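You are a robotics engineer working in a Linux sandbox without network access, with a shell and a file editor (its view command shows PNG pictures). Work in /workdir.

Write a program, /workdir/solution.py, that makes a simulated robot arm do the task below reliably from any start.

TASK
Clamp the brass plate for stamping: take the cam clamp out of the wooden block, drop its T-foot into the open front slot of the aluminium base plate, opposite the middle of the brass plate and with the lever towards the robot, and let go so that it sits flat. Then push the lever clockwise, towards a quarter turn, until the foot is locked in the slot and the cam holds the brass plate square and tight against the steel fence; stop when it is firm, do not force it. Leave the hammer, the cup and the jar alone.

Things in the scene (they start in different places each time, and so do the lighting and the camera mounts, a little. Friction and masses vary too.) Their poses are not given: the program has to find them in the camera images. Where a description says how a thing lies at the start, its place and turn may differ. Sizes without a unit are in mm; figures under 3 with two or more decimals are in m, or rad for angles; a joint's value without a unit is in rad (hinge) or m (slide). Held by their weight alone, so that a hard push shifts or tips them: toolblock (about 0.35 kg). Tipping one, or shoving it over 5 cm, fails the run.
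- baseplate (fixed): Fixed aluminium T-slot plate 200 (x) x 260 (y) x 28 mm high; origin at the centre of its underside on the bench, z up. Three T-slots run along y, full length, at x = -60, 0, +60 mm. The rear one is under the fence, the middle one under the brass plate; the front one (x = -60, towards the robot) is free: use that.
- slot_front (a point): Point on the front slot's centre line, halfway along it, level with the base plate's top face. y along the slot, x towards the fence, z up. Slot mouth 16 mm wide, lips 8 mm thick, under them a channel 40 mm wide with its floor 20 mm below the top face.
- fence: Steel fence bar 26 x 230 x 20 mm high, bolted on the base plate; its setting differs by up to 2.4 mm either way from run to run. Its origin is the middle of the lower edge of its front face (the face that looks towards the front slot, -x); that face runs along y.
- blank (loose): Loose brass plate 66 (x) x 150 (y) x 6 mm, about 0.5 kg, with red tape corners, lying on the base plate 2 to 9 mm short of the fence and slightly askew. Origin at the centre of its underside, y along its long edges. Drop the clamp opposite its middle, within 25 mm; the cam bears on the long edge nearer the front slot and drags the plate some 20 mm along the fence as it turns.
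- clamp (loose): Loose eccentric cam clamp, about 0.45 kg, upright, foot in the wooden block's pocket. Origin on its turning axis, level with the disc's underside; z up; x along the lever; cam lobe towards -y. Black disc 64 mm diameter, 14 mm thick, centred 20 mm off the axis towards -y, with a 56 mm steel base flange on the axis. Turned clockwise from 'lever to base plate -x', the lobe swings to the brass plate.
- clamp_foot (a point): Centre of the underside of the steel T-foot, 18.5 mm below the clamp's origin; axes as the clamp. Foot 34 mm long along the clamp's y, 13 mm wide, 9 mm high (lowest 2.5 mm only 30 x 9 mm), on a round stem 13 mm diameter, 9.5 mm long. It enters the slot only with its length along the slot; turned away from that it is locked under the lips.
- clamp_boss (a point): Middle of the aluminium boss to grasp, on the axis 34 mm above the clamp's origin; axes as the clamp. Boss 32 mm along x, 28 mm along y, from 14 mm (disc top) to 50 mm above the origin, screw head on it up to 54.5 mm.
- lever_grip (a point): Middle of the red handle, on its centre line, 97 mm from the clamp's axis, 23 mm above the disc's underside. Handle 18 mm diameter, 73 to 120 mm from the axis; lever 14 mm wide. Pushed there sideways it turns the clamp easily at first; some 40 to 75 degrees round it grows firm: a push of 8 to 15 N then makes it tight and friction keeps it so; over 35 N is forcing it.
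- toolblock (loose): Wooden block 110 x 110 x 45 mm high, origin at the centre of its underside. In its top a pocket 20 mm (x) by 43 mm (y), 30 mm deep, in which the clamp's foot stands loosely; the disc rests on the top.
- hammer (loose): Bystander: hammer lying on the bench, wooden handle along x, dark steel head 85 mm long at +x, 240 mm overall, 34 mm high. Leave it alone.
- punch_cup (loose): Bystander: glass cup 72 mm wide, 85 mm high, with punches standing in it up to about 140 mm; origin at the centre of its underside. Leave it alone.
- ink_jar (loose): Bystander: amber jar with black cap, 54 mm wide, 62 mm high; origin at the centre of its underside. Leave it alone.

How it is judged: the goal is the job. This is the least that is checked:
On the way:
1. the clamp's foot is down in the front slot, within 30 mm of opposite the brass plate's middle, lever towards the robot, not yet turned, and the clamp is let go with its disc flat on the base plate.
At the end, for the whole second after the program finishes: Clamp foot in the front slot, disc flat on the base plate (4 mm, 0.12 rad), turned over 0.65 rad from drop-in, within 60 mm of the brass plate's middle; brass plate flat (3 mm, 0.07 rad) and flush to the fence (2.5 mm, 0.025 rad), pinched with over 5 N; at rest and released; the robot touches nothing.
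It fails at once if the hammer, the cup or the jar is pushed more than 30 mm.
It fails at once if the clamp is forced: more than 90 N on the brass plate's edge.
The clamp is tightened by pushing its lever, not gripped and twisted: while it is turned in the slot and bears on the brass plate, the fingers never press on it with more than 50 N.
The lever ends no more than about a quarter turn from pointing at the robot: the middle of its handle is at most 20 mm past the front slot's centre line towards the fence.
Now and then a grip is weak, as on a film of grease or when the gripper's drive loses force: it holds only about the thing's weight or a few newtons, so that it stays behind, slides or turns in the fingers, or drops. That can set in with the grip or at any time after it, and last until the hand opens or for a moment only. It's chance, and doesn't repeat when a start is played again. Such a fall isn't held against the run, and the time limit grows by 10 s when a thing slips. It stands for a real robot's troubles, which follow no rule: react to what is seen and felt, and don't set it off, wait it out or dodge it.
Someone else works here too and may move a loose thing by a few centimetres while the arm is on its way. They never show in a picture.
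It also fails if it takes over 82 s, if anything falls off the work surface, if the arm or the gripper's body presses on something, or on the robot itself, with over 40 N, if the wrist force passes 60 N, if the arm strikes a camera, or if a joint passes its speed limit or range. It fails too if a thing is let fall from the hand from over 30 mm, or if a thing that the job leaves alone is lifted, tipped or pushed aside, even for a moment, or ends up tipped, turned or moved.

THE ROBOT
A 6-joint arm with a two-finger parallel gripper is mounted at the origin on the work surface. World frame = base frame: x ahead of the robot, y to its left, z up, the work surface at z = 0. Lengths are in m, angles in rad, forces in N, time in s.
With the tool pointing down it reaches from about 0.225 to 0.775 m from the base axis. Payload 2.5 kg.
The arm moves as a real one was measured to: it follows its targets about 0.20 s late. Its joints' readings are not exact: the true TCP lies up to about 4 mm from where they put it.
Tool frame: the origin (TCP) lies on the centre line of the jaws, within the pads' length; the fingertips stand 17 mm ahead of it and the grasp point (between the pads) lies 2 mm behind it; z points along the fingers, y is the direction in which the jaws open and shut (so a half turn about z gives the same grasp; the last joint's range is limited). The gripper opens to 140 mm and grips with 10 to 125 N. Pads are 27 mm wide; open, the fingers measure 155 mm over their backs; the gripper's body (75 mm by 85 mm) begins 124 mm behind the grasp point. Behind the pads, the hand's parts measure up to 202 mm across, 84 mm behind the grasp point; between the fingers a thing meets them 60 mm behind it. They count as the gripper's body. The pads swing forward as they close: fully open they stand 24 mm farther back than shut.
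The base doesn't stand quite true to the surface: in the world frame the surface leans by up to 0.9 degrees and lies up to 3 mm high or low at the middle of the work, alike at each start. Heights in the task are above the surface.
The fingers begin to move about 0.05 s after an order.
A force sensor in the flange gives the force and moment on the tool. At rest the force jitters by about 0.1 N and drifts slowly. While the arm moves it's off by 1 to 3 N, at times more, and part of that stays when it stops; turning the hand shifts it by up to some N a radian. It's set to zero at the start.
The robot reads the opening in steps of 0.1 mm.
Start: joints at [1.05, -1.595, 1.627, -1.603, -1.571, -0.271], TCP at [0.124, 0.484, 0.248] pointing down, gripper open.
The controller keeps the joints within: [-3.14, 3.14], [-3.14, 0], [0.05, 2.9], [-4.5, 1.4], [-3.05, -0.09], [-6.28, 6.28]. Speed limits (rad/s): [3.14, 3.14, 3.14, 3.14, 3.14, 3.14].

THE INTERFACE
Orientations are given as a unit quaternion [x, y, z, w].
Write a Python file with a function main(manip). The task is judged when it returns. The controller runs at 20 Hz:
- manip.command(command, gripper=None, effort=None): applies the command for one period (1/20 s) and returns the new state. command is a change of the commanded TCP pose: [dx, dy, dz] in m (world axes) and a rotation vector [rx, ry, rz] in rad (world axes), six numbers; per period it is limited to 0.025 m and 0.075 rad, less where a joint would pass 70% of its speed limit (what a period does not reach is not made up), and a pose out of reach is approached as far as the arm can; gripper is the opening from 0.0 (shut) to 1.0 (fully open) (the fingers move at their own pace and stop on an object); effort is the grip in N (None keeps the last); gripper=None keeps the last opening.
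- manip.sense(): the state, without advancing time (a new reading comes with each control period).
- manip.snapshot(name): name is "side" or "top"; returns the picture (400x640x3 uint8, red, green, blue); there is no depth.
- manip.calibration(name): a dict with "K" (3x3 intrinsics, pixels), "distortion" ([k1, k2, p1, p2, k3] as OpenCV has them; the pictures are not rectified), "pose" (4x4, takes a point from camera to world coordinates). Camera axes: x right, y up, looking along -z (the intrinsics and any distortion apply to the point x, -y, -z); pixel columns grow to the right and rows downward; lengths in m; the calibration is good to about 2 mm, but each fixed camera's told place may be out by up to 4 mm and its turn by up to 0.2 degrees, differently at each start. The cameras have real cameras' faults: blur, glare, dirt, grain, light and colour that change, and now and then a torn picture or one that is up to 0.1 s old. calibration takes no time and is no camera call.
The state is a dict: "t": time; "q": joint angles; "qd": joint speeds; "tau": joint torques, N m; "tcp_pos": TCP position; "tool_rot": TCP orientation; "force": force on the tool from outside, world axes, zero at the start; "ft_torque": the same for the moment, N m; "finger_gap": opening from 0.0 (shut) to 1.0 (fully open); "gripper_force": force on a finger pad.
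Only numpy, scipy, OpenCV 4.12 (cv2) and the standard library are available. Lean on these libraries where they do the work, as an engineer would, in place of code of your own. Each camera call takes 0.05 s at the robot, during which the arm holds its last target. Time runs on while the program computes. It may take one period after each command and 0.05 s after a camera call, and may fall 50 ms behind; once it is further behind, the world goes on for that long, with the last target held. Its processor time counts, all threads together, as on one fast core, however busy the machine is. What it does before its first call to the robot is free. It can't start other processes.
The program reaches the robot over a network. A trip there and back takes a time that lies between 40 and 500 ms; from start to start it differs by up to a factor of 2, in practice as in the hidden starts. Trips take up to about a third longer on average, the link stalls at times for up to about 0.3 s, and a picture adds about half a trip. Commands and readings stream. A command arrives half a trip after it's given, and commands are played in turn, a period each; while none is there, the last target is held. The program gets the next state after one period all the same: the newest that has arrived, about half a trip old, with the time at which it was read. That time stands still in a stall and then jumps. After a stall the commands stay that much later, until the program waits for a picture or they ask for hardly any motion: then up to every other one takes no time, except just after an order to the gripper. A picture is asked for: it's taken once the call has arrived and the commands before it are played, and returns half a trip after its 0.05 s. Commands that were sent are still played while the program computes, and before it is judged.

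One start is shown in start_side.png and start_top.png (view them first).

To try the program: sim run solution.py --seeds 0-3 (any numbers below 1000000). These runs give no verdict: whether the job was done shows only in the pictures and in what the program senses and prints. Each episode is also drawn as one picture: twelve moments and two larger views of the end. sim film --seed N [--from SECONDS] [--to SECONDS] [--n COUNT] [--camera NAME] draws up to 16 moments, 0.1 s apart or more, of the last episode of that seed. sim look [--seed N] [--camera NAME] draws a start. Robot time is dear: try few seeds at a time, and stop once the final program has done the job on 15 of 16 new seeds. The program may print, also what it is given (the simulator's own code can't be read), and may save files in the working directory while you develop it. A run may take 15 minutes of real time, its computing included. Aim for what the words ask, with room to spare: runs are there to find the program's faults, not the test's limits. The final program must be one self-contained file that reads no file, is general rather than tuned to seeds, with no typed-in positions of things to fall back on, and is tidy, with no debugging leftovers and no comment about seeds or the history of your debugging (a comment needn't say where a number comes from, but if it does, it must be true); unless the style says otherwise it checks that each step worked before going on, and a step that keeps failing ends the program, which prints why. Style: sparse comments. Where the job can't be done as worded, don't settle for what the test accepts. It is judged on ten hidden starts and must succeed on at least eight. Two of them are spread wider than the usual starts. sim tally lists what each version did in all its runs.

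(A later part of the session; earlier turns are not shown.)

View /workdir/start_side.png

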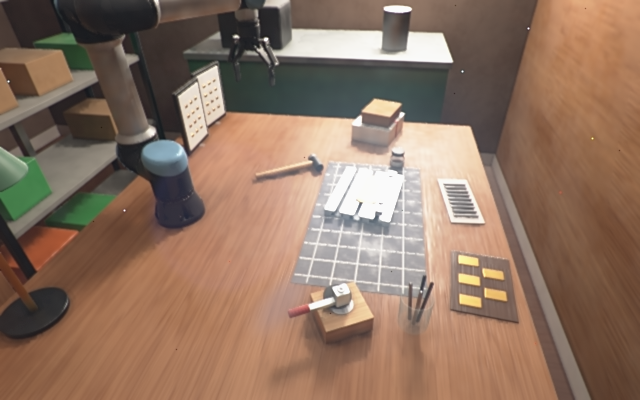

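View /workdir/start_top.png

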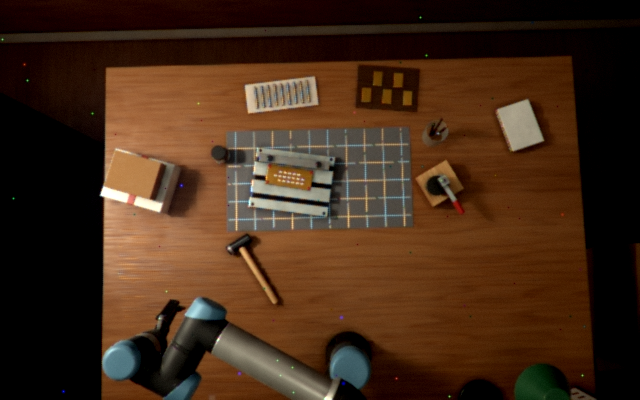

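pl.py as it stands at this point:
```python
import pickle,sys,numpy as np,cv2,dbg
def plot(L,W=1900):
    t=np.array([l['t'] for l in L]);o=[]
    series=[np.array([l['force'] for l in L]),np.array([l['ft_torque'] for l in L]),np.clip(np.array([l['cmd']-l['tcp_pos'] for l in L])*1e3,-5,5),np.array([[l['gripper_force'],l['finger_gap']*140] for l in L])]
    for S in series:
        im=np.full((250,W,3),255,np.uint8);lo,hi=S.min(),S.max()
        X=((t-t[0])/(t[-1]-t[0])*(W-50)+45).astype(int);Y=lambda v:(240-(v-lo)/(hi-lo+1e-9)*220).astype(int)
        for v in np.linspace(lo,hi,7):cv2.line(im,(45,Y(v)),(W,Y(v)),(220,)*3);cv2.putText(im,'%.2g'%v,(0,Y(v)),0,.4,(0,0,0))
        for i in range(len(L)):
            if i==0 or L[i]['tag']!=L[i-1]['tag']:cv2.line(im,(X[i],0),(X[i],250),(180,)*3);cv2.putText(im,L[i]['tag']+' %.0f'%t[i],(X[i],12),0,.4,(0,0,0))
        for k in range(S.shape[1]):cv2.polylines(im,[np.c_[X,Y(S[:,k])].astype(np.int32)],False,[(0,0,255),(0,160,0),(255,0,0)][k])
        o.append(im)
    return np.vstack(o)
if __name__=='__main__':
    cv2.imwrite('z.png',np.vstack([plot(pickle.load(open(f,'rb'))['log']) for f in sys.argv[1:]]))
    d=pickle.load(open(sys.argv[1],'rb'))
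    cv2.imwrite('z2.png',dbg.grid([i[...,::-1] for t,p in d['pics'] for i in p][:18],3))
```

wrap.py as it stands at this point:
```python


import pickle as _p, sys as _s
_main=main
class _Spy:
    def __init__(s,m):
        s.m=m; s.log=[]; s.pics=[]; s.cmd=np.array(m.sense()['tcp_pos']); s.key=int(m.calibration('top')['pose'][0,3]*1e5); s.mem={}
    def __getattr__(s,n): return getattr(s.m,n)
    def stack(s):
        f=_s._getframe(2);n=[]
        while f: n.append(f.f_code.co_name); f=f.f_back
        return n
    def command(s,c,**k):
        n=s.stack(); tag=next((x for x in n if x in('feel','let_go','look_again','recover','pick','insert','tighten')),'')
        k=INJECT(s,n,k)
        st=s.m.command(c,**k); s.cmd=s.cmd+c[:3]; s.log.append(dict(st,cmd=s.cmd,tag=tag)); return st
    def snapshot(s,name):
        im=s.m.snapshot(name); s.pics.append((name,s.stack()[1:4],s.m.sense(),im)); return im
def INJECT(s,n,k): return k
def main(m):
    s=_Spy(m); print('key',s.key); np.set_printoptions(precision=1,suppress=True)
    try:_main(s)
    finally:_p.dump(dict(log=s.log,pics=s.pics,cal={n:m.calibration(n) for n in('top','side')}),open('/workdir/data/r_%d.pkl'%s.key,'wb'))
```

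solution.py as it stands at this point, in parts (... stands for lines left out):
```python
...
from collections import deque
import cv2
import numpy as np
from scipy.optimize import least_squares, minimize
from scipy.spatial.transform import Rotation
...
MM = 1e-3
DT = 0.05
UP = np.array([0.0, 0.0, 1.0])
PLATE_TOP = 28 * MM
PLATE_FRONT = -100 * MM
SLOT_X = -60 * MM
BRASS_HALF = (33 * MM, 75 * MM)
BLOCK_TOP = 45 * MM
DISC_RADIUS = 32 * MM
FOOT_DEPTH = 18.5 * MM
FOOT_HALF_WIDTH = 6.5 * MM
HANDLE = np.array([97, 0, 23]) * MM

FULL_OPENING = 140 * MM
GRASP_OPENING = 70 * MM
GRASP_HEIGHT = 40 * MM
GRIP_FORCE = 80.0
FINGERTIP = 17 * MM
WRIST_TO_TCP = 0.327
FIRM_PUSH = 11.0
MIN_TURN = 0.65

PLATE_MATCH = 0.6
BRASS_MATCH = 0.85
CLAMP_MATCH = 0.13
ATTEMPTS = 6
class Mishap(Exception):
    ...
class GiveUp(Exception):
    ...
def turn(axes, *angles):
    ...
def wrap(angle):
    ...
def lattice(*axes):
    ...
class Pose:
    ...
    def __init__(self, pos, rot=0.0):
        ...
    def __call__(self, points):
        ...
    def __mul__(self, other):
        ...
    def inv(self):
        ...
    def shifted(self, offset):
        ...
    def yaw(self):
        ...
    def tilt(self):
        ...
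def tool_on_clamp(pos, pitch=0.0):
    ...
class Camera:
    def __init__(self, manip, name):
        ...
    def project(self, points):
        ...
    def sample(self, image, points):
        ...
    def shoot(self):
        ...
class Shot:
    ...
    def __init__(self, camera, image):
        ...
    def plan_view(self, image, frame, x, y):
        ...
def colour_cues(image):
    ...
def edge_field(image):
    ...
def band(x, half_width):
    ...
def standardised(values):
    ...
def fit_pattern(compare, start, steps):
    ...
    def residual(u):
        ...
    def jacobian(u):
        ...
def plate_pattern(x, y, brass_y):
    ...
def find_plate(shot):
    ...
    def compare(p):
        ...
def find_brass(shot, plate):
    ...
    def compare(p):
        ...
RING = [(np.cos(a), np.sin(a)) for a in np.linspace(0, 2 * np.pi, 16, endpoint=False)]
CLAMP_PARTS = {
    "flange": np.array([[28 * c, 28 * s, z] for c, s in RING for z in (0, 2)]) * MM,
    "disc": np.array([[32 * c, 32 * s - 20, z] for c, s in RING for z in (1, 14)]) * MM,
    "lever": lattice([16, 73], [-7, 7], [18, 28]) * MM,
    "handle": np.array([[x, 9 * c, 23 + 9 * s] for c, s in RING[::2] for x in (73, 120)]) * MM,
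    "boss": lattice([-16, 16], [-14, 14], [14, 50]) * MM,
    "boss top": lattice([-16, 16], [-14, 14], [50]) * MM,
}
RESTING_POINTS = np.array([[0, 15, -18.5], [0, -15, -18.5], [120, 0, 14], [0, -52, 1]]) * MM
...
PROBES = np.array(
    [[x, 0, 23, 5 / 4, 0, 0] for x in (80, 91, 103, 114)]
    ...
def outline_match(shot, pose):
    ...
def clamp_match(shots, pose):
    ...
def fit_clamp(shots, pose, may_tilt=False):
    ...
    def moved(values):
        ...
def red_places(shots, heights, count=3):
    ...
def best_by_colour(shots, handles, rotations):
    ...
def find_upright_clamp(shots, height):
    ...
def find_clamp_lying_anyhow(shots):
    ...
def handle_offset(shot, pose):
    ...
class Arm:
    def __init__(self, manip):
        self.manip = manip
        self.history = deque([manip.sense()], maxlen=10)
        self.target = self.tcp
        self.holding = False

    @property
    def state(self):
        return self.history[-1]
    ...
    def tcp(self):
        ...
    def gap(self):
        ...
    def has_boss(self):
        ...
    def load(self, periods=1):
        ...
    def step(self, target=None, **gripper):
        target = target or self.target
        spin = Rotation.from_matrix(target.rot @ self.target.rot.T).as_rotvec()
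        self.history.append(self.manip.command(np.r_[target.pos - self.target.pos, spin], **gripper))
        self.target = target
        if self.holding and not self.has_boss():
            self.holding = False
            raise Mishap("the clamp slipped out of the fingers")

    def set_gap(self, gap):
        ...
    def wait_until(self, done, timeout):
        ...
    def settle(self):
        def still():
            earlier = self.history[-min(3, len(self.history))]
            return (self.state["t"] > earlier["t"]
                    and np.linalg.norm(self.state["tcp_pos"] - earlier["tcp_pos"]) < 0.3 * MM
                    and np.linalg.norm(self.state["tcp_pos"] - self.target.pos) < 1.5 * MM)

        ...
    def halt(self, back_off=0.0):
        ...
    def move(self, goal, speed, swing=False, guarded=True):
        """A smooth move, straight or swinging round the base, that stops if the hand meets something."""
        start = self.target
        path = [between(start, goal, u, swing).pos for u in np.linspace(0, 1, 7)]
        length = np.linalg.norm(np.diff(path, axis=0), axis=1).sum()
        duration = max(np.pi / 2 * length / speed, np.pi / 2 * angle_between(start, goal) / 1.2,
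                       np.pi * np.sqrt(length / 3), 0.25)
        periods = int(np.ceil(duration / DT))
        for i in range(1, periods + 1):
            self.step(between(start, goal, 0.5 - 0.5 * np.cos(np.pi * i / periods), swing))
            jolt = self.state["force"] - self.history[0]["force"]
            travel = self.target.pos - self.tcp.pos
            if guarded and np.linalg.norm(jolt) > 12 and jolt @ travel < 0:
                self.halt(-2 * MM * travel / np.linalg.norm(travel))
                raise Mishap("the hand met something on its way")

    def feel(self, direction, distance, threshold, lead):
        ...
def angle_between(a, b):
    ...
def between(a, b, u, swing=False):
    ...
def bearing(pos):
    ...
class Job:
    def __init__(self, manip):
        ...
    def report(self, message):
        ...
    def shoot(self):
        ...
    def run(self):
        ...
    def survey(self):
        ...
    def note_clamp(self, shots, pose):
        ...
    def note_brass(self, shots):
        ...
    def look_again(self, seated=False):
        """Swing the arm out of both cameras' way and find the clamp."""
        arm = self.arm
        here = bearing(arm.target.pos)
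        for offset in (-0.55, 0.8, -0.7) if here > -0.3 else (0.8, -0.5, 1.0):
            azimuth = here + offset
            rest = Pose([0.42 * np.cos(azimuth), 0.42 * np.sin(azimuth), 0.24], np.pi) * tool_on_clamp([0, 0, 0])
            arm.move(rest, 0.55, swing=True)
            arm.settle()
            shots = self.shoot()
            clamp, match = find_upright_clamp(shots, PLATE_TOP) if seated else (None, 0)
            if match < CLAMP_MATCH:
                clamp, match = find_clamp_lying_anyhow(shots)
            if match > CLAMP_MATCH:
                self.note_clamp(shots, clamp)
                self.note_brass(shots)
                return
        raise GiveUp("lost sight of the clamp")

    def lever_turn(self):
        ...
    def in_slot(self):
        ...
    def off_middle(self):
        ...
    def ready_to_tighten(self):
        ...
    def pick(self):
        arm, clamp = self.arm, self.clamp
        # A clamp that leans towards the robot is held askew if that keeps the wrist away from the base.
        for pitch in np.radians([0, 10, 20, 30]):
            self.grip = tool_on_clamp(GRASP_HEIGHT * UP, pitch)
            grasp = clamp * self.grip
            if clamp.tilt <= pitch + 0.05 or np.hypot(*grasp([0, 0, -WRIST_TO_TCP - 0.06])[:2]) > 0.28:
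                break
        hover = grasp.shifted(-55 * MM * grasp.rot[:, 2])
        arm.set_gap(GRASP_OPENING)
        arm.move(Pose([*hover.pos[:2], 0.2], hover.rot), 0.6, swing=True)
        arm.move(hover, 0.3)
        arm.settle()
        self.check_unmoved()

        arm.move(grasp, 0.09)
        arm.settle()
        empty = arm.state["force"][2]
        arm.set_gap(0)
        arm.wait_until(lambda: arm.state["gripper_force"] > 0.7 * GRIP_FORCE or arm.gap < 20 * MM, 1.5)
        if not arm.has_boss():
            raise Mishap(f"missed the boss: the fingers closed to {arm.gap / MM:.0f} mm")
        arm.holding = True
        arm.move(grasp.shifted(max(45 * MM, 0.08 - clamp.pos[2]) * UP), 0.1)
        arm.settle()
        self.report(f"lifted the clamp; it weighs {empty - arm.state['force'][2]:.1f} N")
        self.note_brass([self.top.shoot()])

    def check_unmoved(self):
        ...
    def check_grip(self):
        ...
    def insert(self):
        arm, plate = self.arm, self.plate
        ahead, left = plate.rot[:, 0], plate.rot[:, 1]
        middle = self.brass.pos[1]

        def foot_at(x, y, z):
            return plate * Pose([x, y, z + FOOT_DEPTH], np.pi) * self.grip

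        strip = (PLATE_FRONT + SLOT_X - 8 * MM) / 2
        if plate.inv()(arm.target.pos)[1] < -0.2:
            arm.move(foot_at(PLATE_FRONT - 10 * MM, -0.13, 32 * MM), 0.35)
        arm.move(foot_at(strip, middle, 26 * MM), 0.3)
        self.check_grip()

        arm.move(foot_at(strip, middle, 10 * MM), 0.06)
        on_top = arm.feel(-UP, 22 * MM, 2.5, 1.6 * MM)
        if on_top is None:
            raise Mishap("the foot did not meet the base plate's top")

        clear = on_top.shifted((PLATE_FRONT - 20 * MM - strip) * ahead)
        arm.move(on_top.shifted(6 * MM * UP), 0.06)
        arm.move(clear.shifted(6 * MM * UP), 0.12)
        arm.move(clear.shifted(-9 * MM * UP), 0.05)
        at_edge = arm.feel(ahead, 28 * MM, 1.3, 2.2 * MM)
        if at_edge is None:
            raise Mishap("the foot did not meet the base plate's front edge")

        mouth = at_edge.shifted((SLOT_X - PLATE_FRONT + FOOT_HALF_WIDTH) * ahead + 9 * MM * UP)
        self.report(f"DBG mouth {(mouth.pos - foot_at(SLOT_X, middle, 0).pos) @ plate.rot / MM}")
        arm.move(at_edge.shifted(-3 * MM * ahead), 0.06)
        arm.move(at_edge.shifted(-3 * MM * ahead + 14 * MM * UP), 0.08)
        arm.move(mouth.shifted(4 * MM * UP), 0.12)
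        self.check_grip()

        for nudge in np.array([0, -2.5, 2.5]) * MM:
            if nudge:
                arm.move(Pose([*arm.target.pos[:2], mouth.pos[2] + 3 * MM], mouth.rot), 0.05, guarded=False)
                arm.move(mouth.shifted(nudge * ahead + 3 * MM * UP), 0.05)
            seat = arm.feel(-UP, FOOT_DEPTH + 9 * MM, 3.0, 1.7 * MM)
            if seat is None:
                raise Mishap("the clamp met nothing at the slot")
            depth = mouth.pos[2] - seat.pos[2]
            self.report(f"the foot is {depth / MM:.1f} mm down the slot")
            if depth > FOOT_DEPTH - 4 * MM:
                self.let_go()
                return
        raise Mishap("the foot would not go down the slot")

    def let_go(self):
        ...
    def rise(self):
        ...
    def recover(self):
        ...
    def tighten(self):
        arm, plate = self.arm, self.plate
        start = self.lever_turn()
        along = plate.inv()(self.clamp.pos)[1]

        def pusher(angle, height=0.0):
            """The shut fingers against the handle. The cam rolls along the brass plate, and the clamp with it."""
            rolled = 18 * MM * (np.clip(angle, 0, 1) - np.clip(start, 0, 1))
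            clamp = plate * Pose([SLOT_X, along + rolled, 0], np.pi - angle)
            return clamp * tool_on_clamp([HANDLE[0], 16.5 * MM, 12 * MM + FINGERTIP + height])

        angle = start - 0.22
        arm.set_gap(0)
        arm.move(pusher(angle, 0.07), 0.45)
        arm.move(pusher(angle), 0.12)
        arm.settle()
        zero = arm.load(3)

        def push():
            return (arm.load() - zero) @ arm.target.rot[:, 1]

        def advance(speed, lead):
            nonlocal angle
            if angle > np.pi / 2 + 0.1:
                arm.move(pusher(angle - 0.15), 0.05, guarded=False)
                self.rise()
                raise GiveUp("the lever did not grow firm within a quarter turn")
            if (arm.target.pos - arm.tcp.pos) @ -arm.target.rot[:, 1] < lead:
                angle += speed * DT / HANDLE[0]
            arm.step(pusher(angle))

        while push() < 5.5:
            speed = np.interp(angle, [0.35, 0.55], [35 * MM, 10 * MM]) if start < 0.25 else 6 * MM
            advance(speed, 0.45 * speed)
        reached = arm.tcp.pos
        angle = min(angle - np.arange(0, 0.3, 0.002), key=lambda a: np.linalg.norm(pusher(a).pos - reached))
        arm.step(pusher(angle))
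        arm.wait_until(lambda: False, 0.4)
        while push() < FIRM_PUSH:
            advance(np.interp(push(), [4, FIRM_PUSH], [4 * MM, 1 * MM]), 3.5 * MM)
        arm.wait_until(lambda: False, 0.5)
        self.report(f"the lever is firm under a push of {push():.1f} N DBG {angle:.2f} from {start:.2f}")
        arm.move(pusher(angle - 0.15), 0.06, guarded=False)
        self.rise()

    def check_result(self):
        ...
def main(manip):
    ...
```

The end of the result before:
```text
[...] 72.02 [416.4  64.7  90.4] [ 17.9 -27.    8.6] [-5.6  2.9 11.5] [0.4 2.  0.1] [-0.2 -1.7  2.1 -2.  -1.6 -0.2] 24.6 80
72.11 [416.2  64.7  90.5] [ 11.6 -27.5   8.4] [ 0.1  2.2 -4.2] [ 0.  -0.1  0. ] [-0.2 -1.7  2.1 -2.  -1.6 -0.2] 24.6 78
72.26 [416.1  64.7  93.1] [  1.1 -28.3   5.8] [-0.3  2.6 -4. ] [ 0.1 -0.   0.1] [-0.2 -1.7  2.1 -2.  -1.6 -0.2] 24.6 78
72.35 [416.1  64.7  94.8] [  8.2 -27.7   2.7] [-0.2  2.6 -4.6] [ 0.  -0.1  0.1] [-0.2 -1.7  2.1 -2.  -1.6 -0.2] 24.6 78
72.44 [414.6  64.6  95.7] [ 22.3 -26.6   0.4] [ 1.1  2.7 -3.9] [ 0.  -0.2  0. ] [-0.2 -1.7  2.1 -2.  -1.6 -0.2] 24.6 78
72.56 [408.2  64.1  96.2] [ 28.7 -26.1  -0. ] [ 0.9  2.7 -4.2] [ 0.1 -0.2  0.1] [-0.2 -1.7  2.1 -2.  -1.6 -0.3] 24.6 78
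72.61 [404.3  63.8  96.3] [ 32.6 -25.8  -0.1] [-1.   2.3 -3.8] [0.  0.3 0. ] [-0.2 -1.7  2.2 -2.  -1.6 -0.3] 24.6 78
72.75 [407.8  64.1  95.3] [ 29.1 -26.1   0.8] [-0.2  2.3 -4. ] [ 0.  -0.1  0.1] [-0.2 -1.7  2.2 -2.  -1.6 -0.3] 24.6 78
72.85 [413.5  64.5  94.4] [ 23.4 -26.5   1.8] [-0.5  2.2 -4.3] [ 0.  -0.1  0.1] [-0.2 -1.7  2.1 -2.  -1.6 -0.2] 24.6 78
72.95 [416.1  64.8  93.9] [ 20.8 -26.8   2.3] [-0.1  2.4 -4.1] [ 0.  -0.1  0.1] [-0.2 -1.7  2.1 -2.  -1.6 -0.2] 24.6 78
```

```bash
cd /workdir; python3 - <<'E'
s=open('solution.py').read()
s=s.replace('''        self.holding = False

    @property
    def state''','''        self.holding = False
        self.usual_load = np.zeros(3)

    @property
    def state''')
s=s.replace('''        self.target = target
        if self.holding''','''        self.target = target
        self.usual_load += np.clip(self.load() - self.usual_load, -0.2, 0.2)
        if self.holding''')
s=s.replace('''            jolt = self.state["force"] - self.history[0]["force"]
            travel = self.target.pos - self.tcp.pos
            if guarded and np.linalg.norm(jolt) > 12 and jolt @ travel < 0:
                self.halt(-2 * MM * travel / np.linalg.norm(travel))
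''','''            travel = self.target.pos - self.tcp.pos
            travel /= np.linalg.norm(travel) + MM
            if guarded and (self.usual_load - self.load()) @ travel > 9:
                self.halt(-3 * MM * travel)
''')
s=s.replace('maxlen=10','maxlen=3').replace('self.history[-min(3, len(self.history))]','self.history[0]')
s=s.replace('arm.move(rest, 0.55,','arm.move(rest, FAST,').replace('hover.rot), 0.6,','hover.rot), FAST,').replace('0.07), 0.45)','0.07), FAST)')
s=s.replace('FIRM_PUSH = 11.0','FAST = 0.47\nFIRM_PUSH = 11.0')
s=s.replace("clamp.pos[2]) * UP), 0.1)","clamp.pos[2]) * UP), 0.1, guarded=False)")
s=s.replace("        arm.move(on_top.shifted(6 * MM * UP), 0.06)","        arm.move(on_top.shifted(6 * MM * UP), 0.06, guarded=False)")
s=s.replace("        arm.move(at_edge.shifted(-3 * MM * ahead), 0.06)","        arm.move(at_edge.shifted(-3 * MM * ahead), 0.06, guarded=False)")
open('solution.py','w').write(s)
w=open('wrap.py').read()
w=w.replace("def main(m):","ATTEMPTS=3\ndef main(m):")
open('wrap.py','w').write(w)
E
cat solution.py wrap.py > dev.py; sim run dev.py --seeds 20-21
```

```text
seed 20: ran (50.29 s, 0.8 s of it while the program computed)
  peaks (forces smoothed over 0.04 s; joint_speed as a share of its limit): {'wrist_N': 16.48, 'joint_speed': 0.63}
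  printed:
    key 31707
      5.3 s  DBG hover 0.26 0.28 [0.1 0.3 0. ]
      9.2 s  lifted the clamp; it weighs 5.0 N
     11.5 s  DBG grip -2.5 -4.5 1.21
     20.5 s  DBG mouth [2.8 0.  2. ]
     22.3 s  DBG grip -2.5 -3.0 1.21
     29.0 s  the foot is 18.5 mm down the slot
     45.3 s  the lever is firm under a push of 11.8 N DBG 0.92 from -0.01
     48.2 s  DBG clamp [-61.5  -8.8   0. ] brass [ 18.5 -25.8   0. ] 0.001
     48.2 s  clamped, with the lever turned by 52 degrees
seed 21: ran (49.58 s, 0.89 s of it while the program computed)
  peaks (forces smoothed over 0.04 s; joint_speed as a share of its limit): {'wrist_N': 11.79, 'joint_speed': 0.57}
  printed:
    key 31659
      5.7 s  DBG hover 0.29 0.34 [-0.6 -0.2  0. ]
      9.3 s  lifted the clamp; it weighs 4.9 N
     12.7 s  DBG grip 5.0 -1.5 0.84
     20.8 s  DBG mouth [ 3.5 -0.   3.7]
     22.6 s  DBG grip 8.0 -1.5 0.63
     28.2 s  the foot is 18.5 mm down the slot
     44.5 s  the lever is firm under a push of 11.4 N DBG 0.99 from 0.01
     47.6 s  DBG clamp [-61.   20.5   0. ] brass [19.7 -8.1  0. ] -0.007
     47.6 s  clamped, with the lever turned by 57 degrees
seed 20 drawn, picture: /workdir/pics/film_28_20.png
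seed 21 drawn, picture: /workdir/pics/film_28_21.png
2 run
```

```bash
cd /workdir; sed -i '/^    d=pickle.load(open(sys.argv\[1\]/,$d' pl.py; python3 pl.py data/r_31707.pkl data/r_31659.pkl
```

View /workdir/z.png

View /workdir/pics/film_28_21.png

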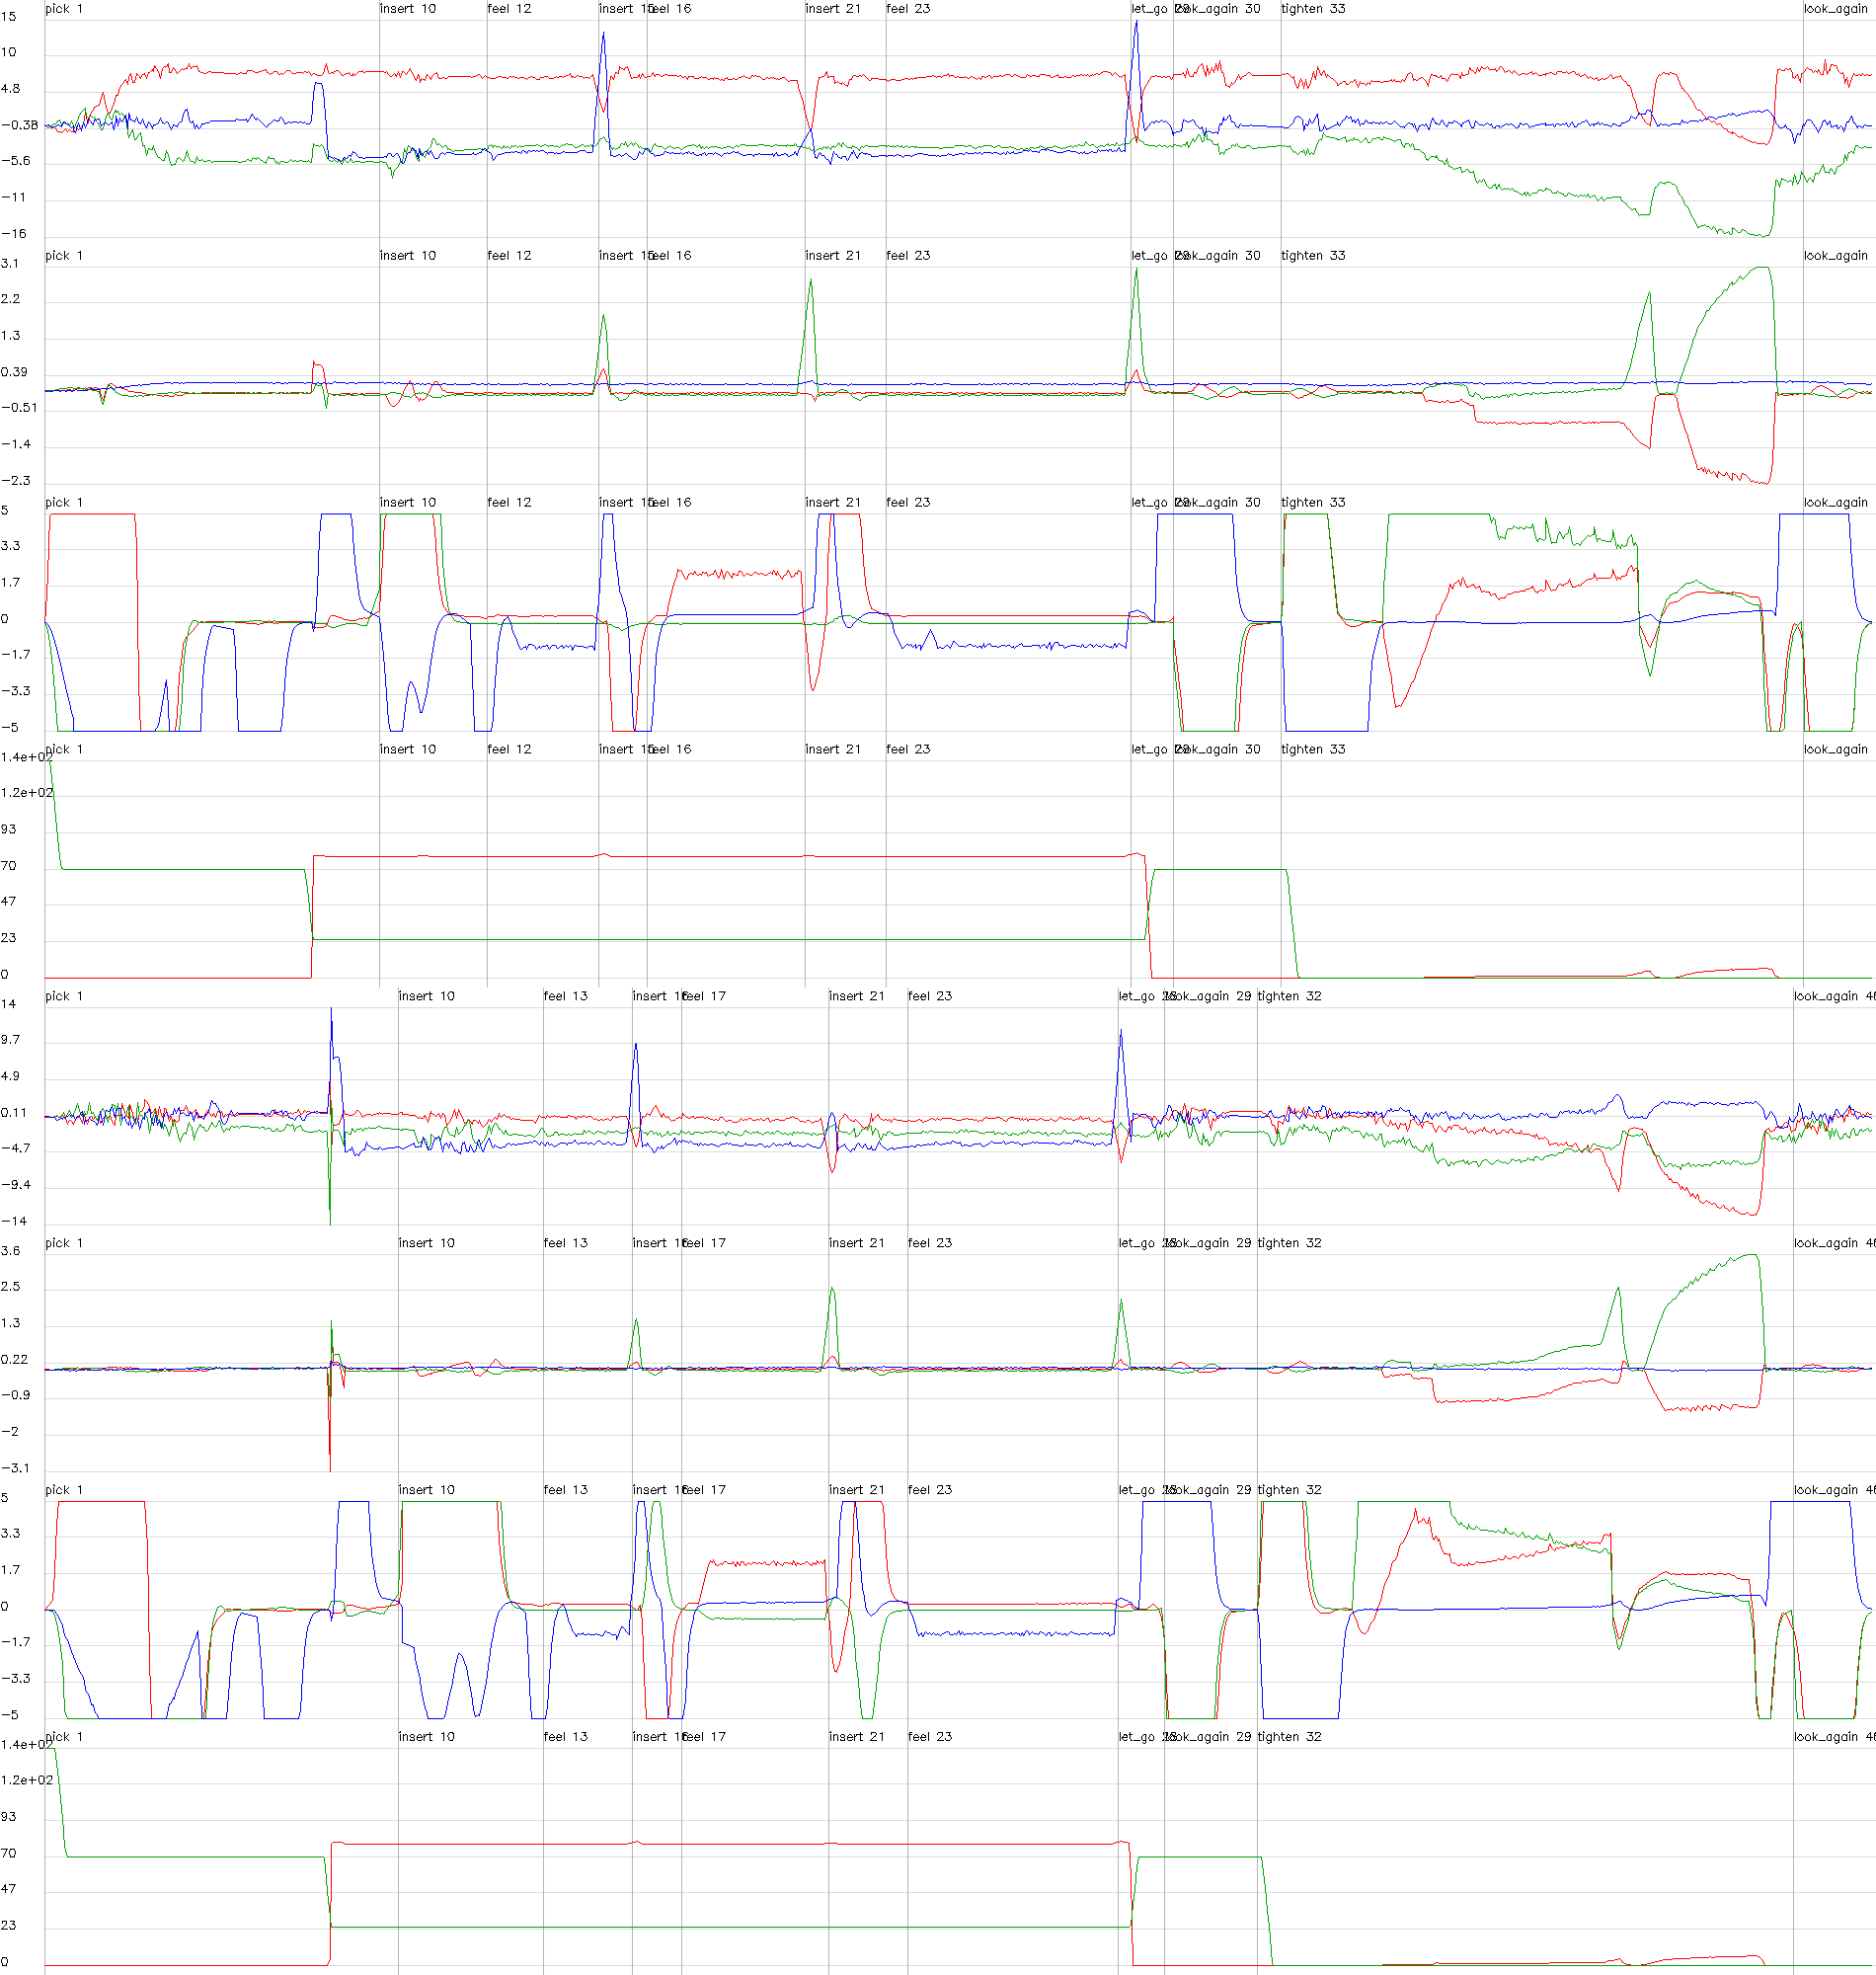

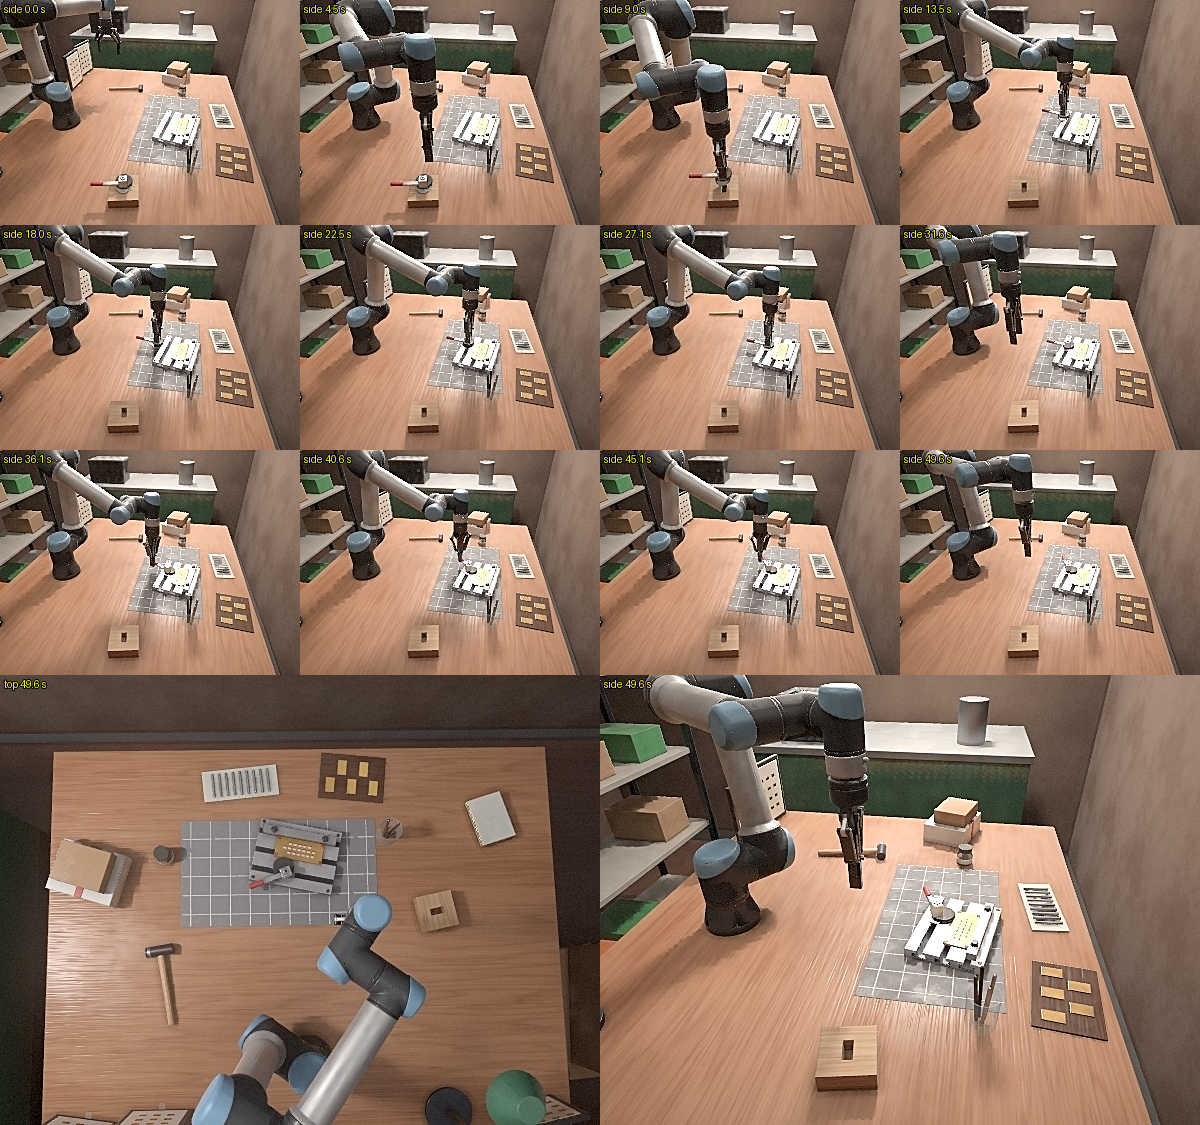

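```bash
cd /workdir; python3 - <<'E'
s=open('solution.py').read()
s=s.replace("2.5, 1.6 * MM)","2.5, 2.1 * MM)").replace("1.3, 2.2 * MM)","1.3, 2.8 * MM)").replace("3.0, 1.7 * MM)","3.0, 2.2 * MM)")
s=s.replace('''        arm.holding = True
''','''        arm.holding = True
        self.report(f"DBG base {handle_offset(self.side.shoot(), grasp * self.grip.inv())[0] / MM}")
''')
s=s.replace('''        self.note_brass([self.top.shoot()])
''','''        self.note_brass([self.top.shoot()])
        self.report(f"DBG brass {self.brass.pos / MM}")
''')
s=s.replace("np.arange(0, 0.3, 0.002), key=lambda a: np.linalg.norm(pusher(a).pos - reached))","np.arange(0, 0.3, 0.002), key=lambda a: np.linalg.norm(pusher(a - 0.01).pos - reached))")
open('solution.py','w').write(s)
E
cat solution.py wrap.py > dev.py; sim run dev.py --seeds 24-31 | grep -v -E "drawn|printed"
```

```text
seed 24: ran (49.55 s, 0.82 s of it while the program computed)
  peaks (forces smoothed over 0.04 s; joint_speed as a share of its limit): {'wrist_N': 26.19, 'joint_speed': 0.57}
    key 30766
      5.8 s  DBG hover 0.28 0.32 [-0.2 -0.5  0. ]
      8.3 s  DBG base [ 0.5 -1.5]
      9.8 s  lifted the clamp; it weighs 5.4 N
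      9.8 s  DBG brass [12.  15.7  0. ]
     13.5 s  DBG grip 2.0 -4.5 0.70
     20.8 s  DBG mouth [4.8 0.  5.2]
     22.8 s  DBG grip 2.0 -4.5 0.80
     27.6 s  the foot is 18.3 mm down the slot
     44.5 s  the lever is firm under a push of 11.7 N DBG 0.99 from -0.02
     47.5 s  DBG clamp [-61.8  37.1   0. ] brass [19.6 13.6  0. ] -0.030
     47.5 s  clamped, with the lever turned by 57 degrees
seed 25: ran (44.98 s, 0.74 s of it while the program computed)
  peaks (forces smoothed over 0.04 s; joint_speed as a share of its limit): {'wrist_N': 26.93, 'joint_speed': 0.58}
    key 29291
      5.0 s  DBG hover 0.23 0.26 [-0.2  0.6  0. ]
      7.4 s  DBG base [5. 0.]
      9.3 s  lifted the clamp; it weighs 6.1 N
      9.3 s  DBG brass [11.9 21.6  0. ]
     12.2 s  DBG grip 6.5 0.0 1.46
     19.7 s  DBG mouth [3.3 0.  3.4]
     21.5 s  DBG grip 6.5 0.0 1.44
     26.5 s  the foot is 18.3 mm down the slot
     40.1 s  the lever is firm under a push of 12.0 N DBG 0.72 from 0.00
     42.9 s  DBG clamp [-61.9  32.5   0. ] brass [14.2 19.4  0. ] 0.002
     42.9 s  clamped, with the lever turned by 44 degrees
seed 26: ran (47.96 s, 0.76 s of it while the program computed)
  peaks (forces smoothed over 0.04 s; joint_speed as a share of its limit): {'wrist_N': 16.57, 'joint_speed': 0.6}
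    key 32313
      5.2 s  DBG hover 0.23 0.22 [-0.2 -0.2  0. ]
      7.4 s  DBG base [0.5 0. ]
      9.0 s  lifted the clamp; it weighs 5.3 N
      9.0 s  DBG brass [13.9  3.2  0. ]
     11.4 s  DBG grip -1.0 -3.0 1.56
     18.5 s  DBG mouth [ 2.4 -0.   2.9]
     20.3 s  DBG grip 0.5 -3.0 1.28
     24.8 s  the foot is 18.4 mm down the slot
     43.0 s  the lever is firm under a push of 10.8 N DBG 1.12 from -0.01
     45.9 s  DBG clamp [-61.6  25.5   0. ] brass [20.3 -0.1  0. ] -0.001
     45.9 s  clamped, with the lever turned by 63 degrees
seed 27: stopped at 82.00 s: out of time (82.0 s, 5.62 s of it while the program computed)
  peaks (forces smoothed over 0.04 s; joint_speed as a share of its limit): {'wrist_N': 22.06, 'joint_speed': 0.69}
    key 29488
      5.4 s  DBG hover 0.23 0.27 [ 0.3 -0.6  0. ]
      7.5 s  DBG base [ 2.  -1.5]
      9.2 s  lifted the clamp; it weighs 5.1 N
      9.2 s  DBG brass [ 13.7 -23.3   0. ]
     12.1 s  DBG grip -4.0 -3.0 0.91
     19.1 s  DBG mouth [ 3.1 -0.   3.3]
     20.9 s  DBG grip -4.0 -3.0 0.76
     25.2 s  the foot is 18.4 mm down the slot
     43.4 s  the lever is firm under a push of 10.5 N DBG 1.15 from 0.01
     46.5 s  DBG clamp [-67.7  -9.2  49.4] brass [ 21.5 -28.6   0. ] -0.005
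     46.5 s  the clamp has come out of the slot
     62.3 s  the arm did not reach its target
     75.9 s  DBG hover 0.03 0.02 [1.2 0.3 0. ]
     78.1 s  missed the boss: the fingers closed to 10 mm
     81.5 s  stopped: still failing after 3 attempts: missed the boss: the fingers closed to 10 mm
seed 28: ran (50.27 s, 2.92 s of it while the program computed)
  peaks (forces smoothed over 0.04 s; joint_speed as a share of its limit): {'wrist_N': 14.0, 'joint_speed': 0.45}
    key 31752
      4.8 s  DBG hover 0.24 0.26 [-0.  -0.1  0. ]
      7.0 s  DBG base [ 2.  -1.5]
      8.5 s  lifted the clamp; it weighs 6.5 N
      8.5 s  DBG brass [-7.6 10.6  0. ]
     11.6 s  DBG grip -1.0 -6.0 1.09
     19.1 s  DBG mouth [ 8.1 -0.   4.1]
     20.8 s  DBG grip 2.0 -10.5 1.03
     24.1 s  the foot is 12.5 mm down the slot
     26.8 s  the foot is 2.7 mm down the slot
     29.1 s  the foot is 2.7 mm down the slot
     29.1 s  the foot would not go down the slot
     35.0 s  DBG hover 0.02 -0.00 [-2.6  4.2 -0.2]
     37.2 s  missed the boss: the fingers closed to 10 mm
     42.9 s  DBG hover 0.02 -0.00 [-2.6  6.2 -0.3]
     45.0 s  missed the boss: the fingers closed to 12 mm
     47.7 s  stopped: still failing after 3 attempts: missed the boss: the fingers closed to 12 mm
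seed 29: ran (32.17 s, 2.17 s of it while the program computed)
  peaks (forces smoothed over 0.04 s; joint_speed as a share of its limit): {'wrist_N': 22.33, 'joint_speed': 0.35}
    key 31971
      5.8 s  DBG hover 0.23 0.28 [-0.1  0.4  0. ]
      8.2 s  DBG base [ 5.  -1.5]
     10.2 s  lifted the clamp; it weighs 5.4 N
     10.2 s  DBG brass [11.7 -6.6  0. ]
     13.9 s  DBG grip 2.0 24.0 0.15
     13.9 s  DBG grip 2.0 24.0 0.15
     13.9 s  the clamp has shifted in the fingers
     29.8 s  stopped: lost sight of the clamp
seed 30: ran (46.64 s, 1.01 s of it while the program computed)
  peaks (forces smoothed over 0.04 s; joint_speed as a share of its limit): {'wrist_N': 21.87, 'joint_speed': 0.53}
    key 29949
      6.0 s  DBG hover 0.26 0.29 [ 0.1 -0.   0. ]
      8.3 s  DBG base [2.  1.5]
      9.8 s  lifted the clamp; it weighs 4.9 N
      9.8 s  DBG brass [13.2 -9.7  0. ]
     12.7 s  DBG grip 2.0 -3.0 1.26
     19.3 s  DBG mouth [ 2.2 -0.   4.2]
     21.1 s  DBG grip 2.0 -3.0 1.33
     25.4 s  the foot is 18.4 mm down the slot
     41.7 s  the lever is firm under a push of 11.1 N DBG 1.08 from -0.01
     44.7 s  DBG clamp [-61.9   8.9   0. ] brass [ 18.4 -13.9   0. ] -0.001
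     44.7 s  clamped, with the lever turned by 61 degrees
seed 31: ran (61.1 s, 4.38 s of it while the program computed)
  peaks (forces smoothed over 0.04 s; joint_speed as a share of its limit): {'wrist_N': 26.31, 'joint_speed': 0.56}
    key 29559
      5.2 s  DBG hover 0.14 0.14 [-0.6  0.3  0. ]
      7.5 s  DBG base [-2.5  0. ]
      8.9 s  lifted the clamp; it weighs 5.6 N
      8.9 s  DBG brass [ 12.5 -25.2   0. ]
     12.0 s  DBG grip 0.5 -4.5 0.39
     19.4 s  DBG mouth [ 2.5 -0.   3.9]
     21.2 s  DBG grip -1.0 -3.0 0.38
     26.0 s  the foot is 18.5 mm down the slot
     46.9 s  the lever is firm under a push of 11.7 N DBG 1.02 from 0.00
     59.1 s  DBG clamp [-60.9  -5.    0. ] brass [ 19.7 -29.2   0. ] 0.007
     59.1 s  clamped, with the lever turned by 58 degrees
8 run
```

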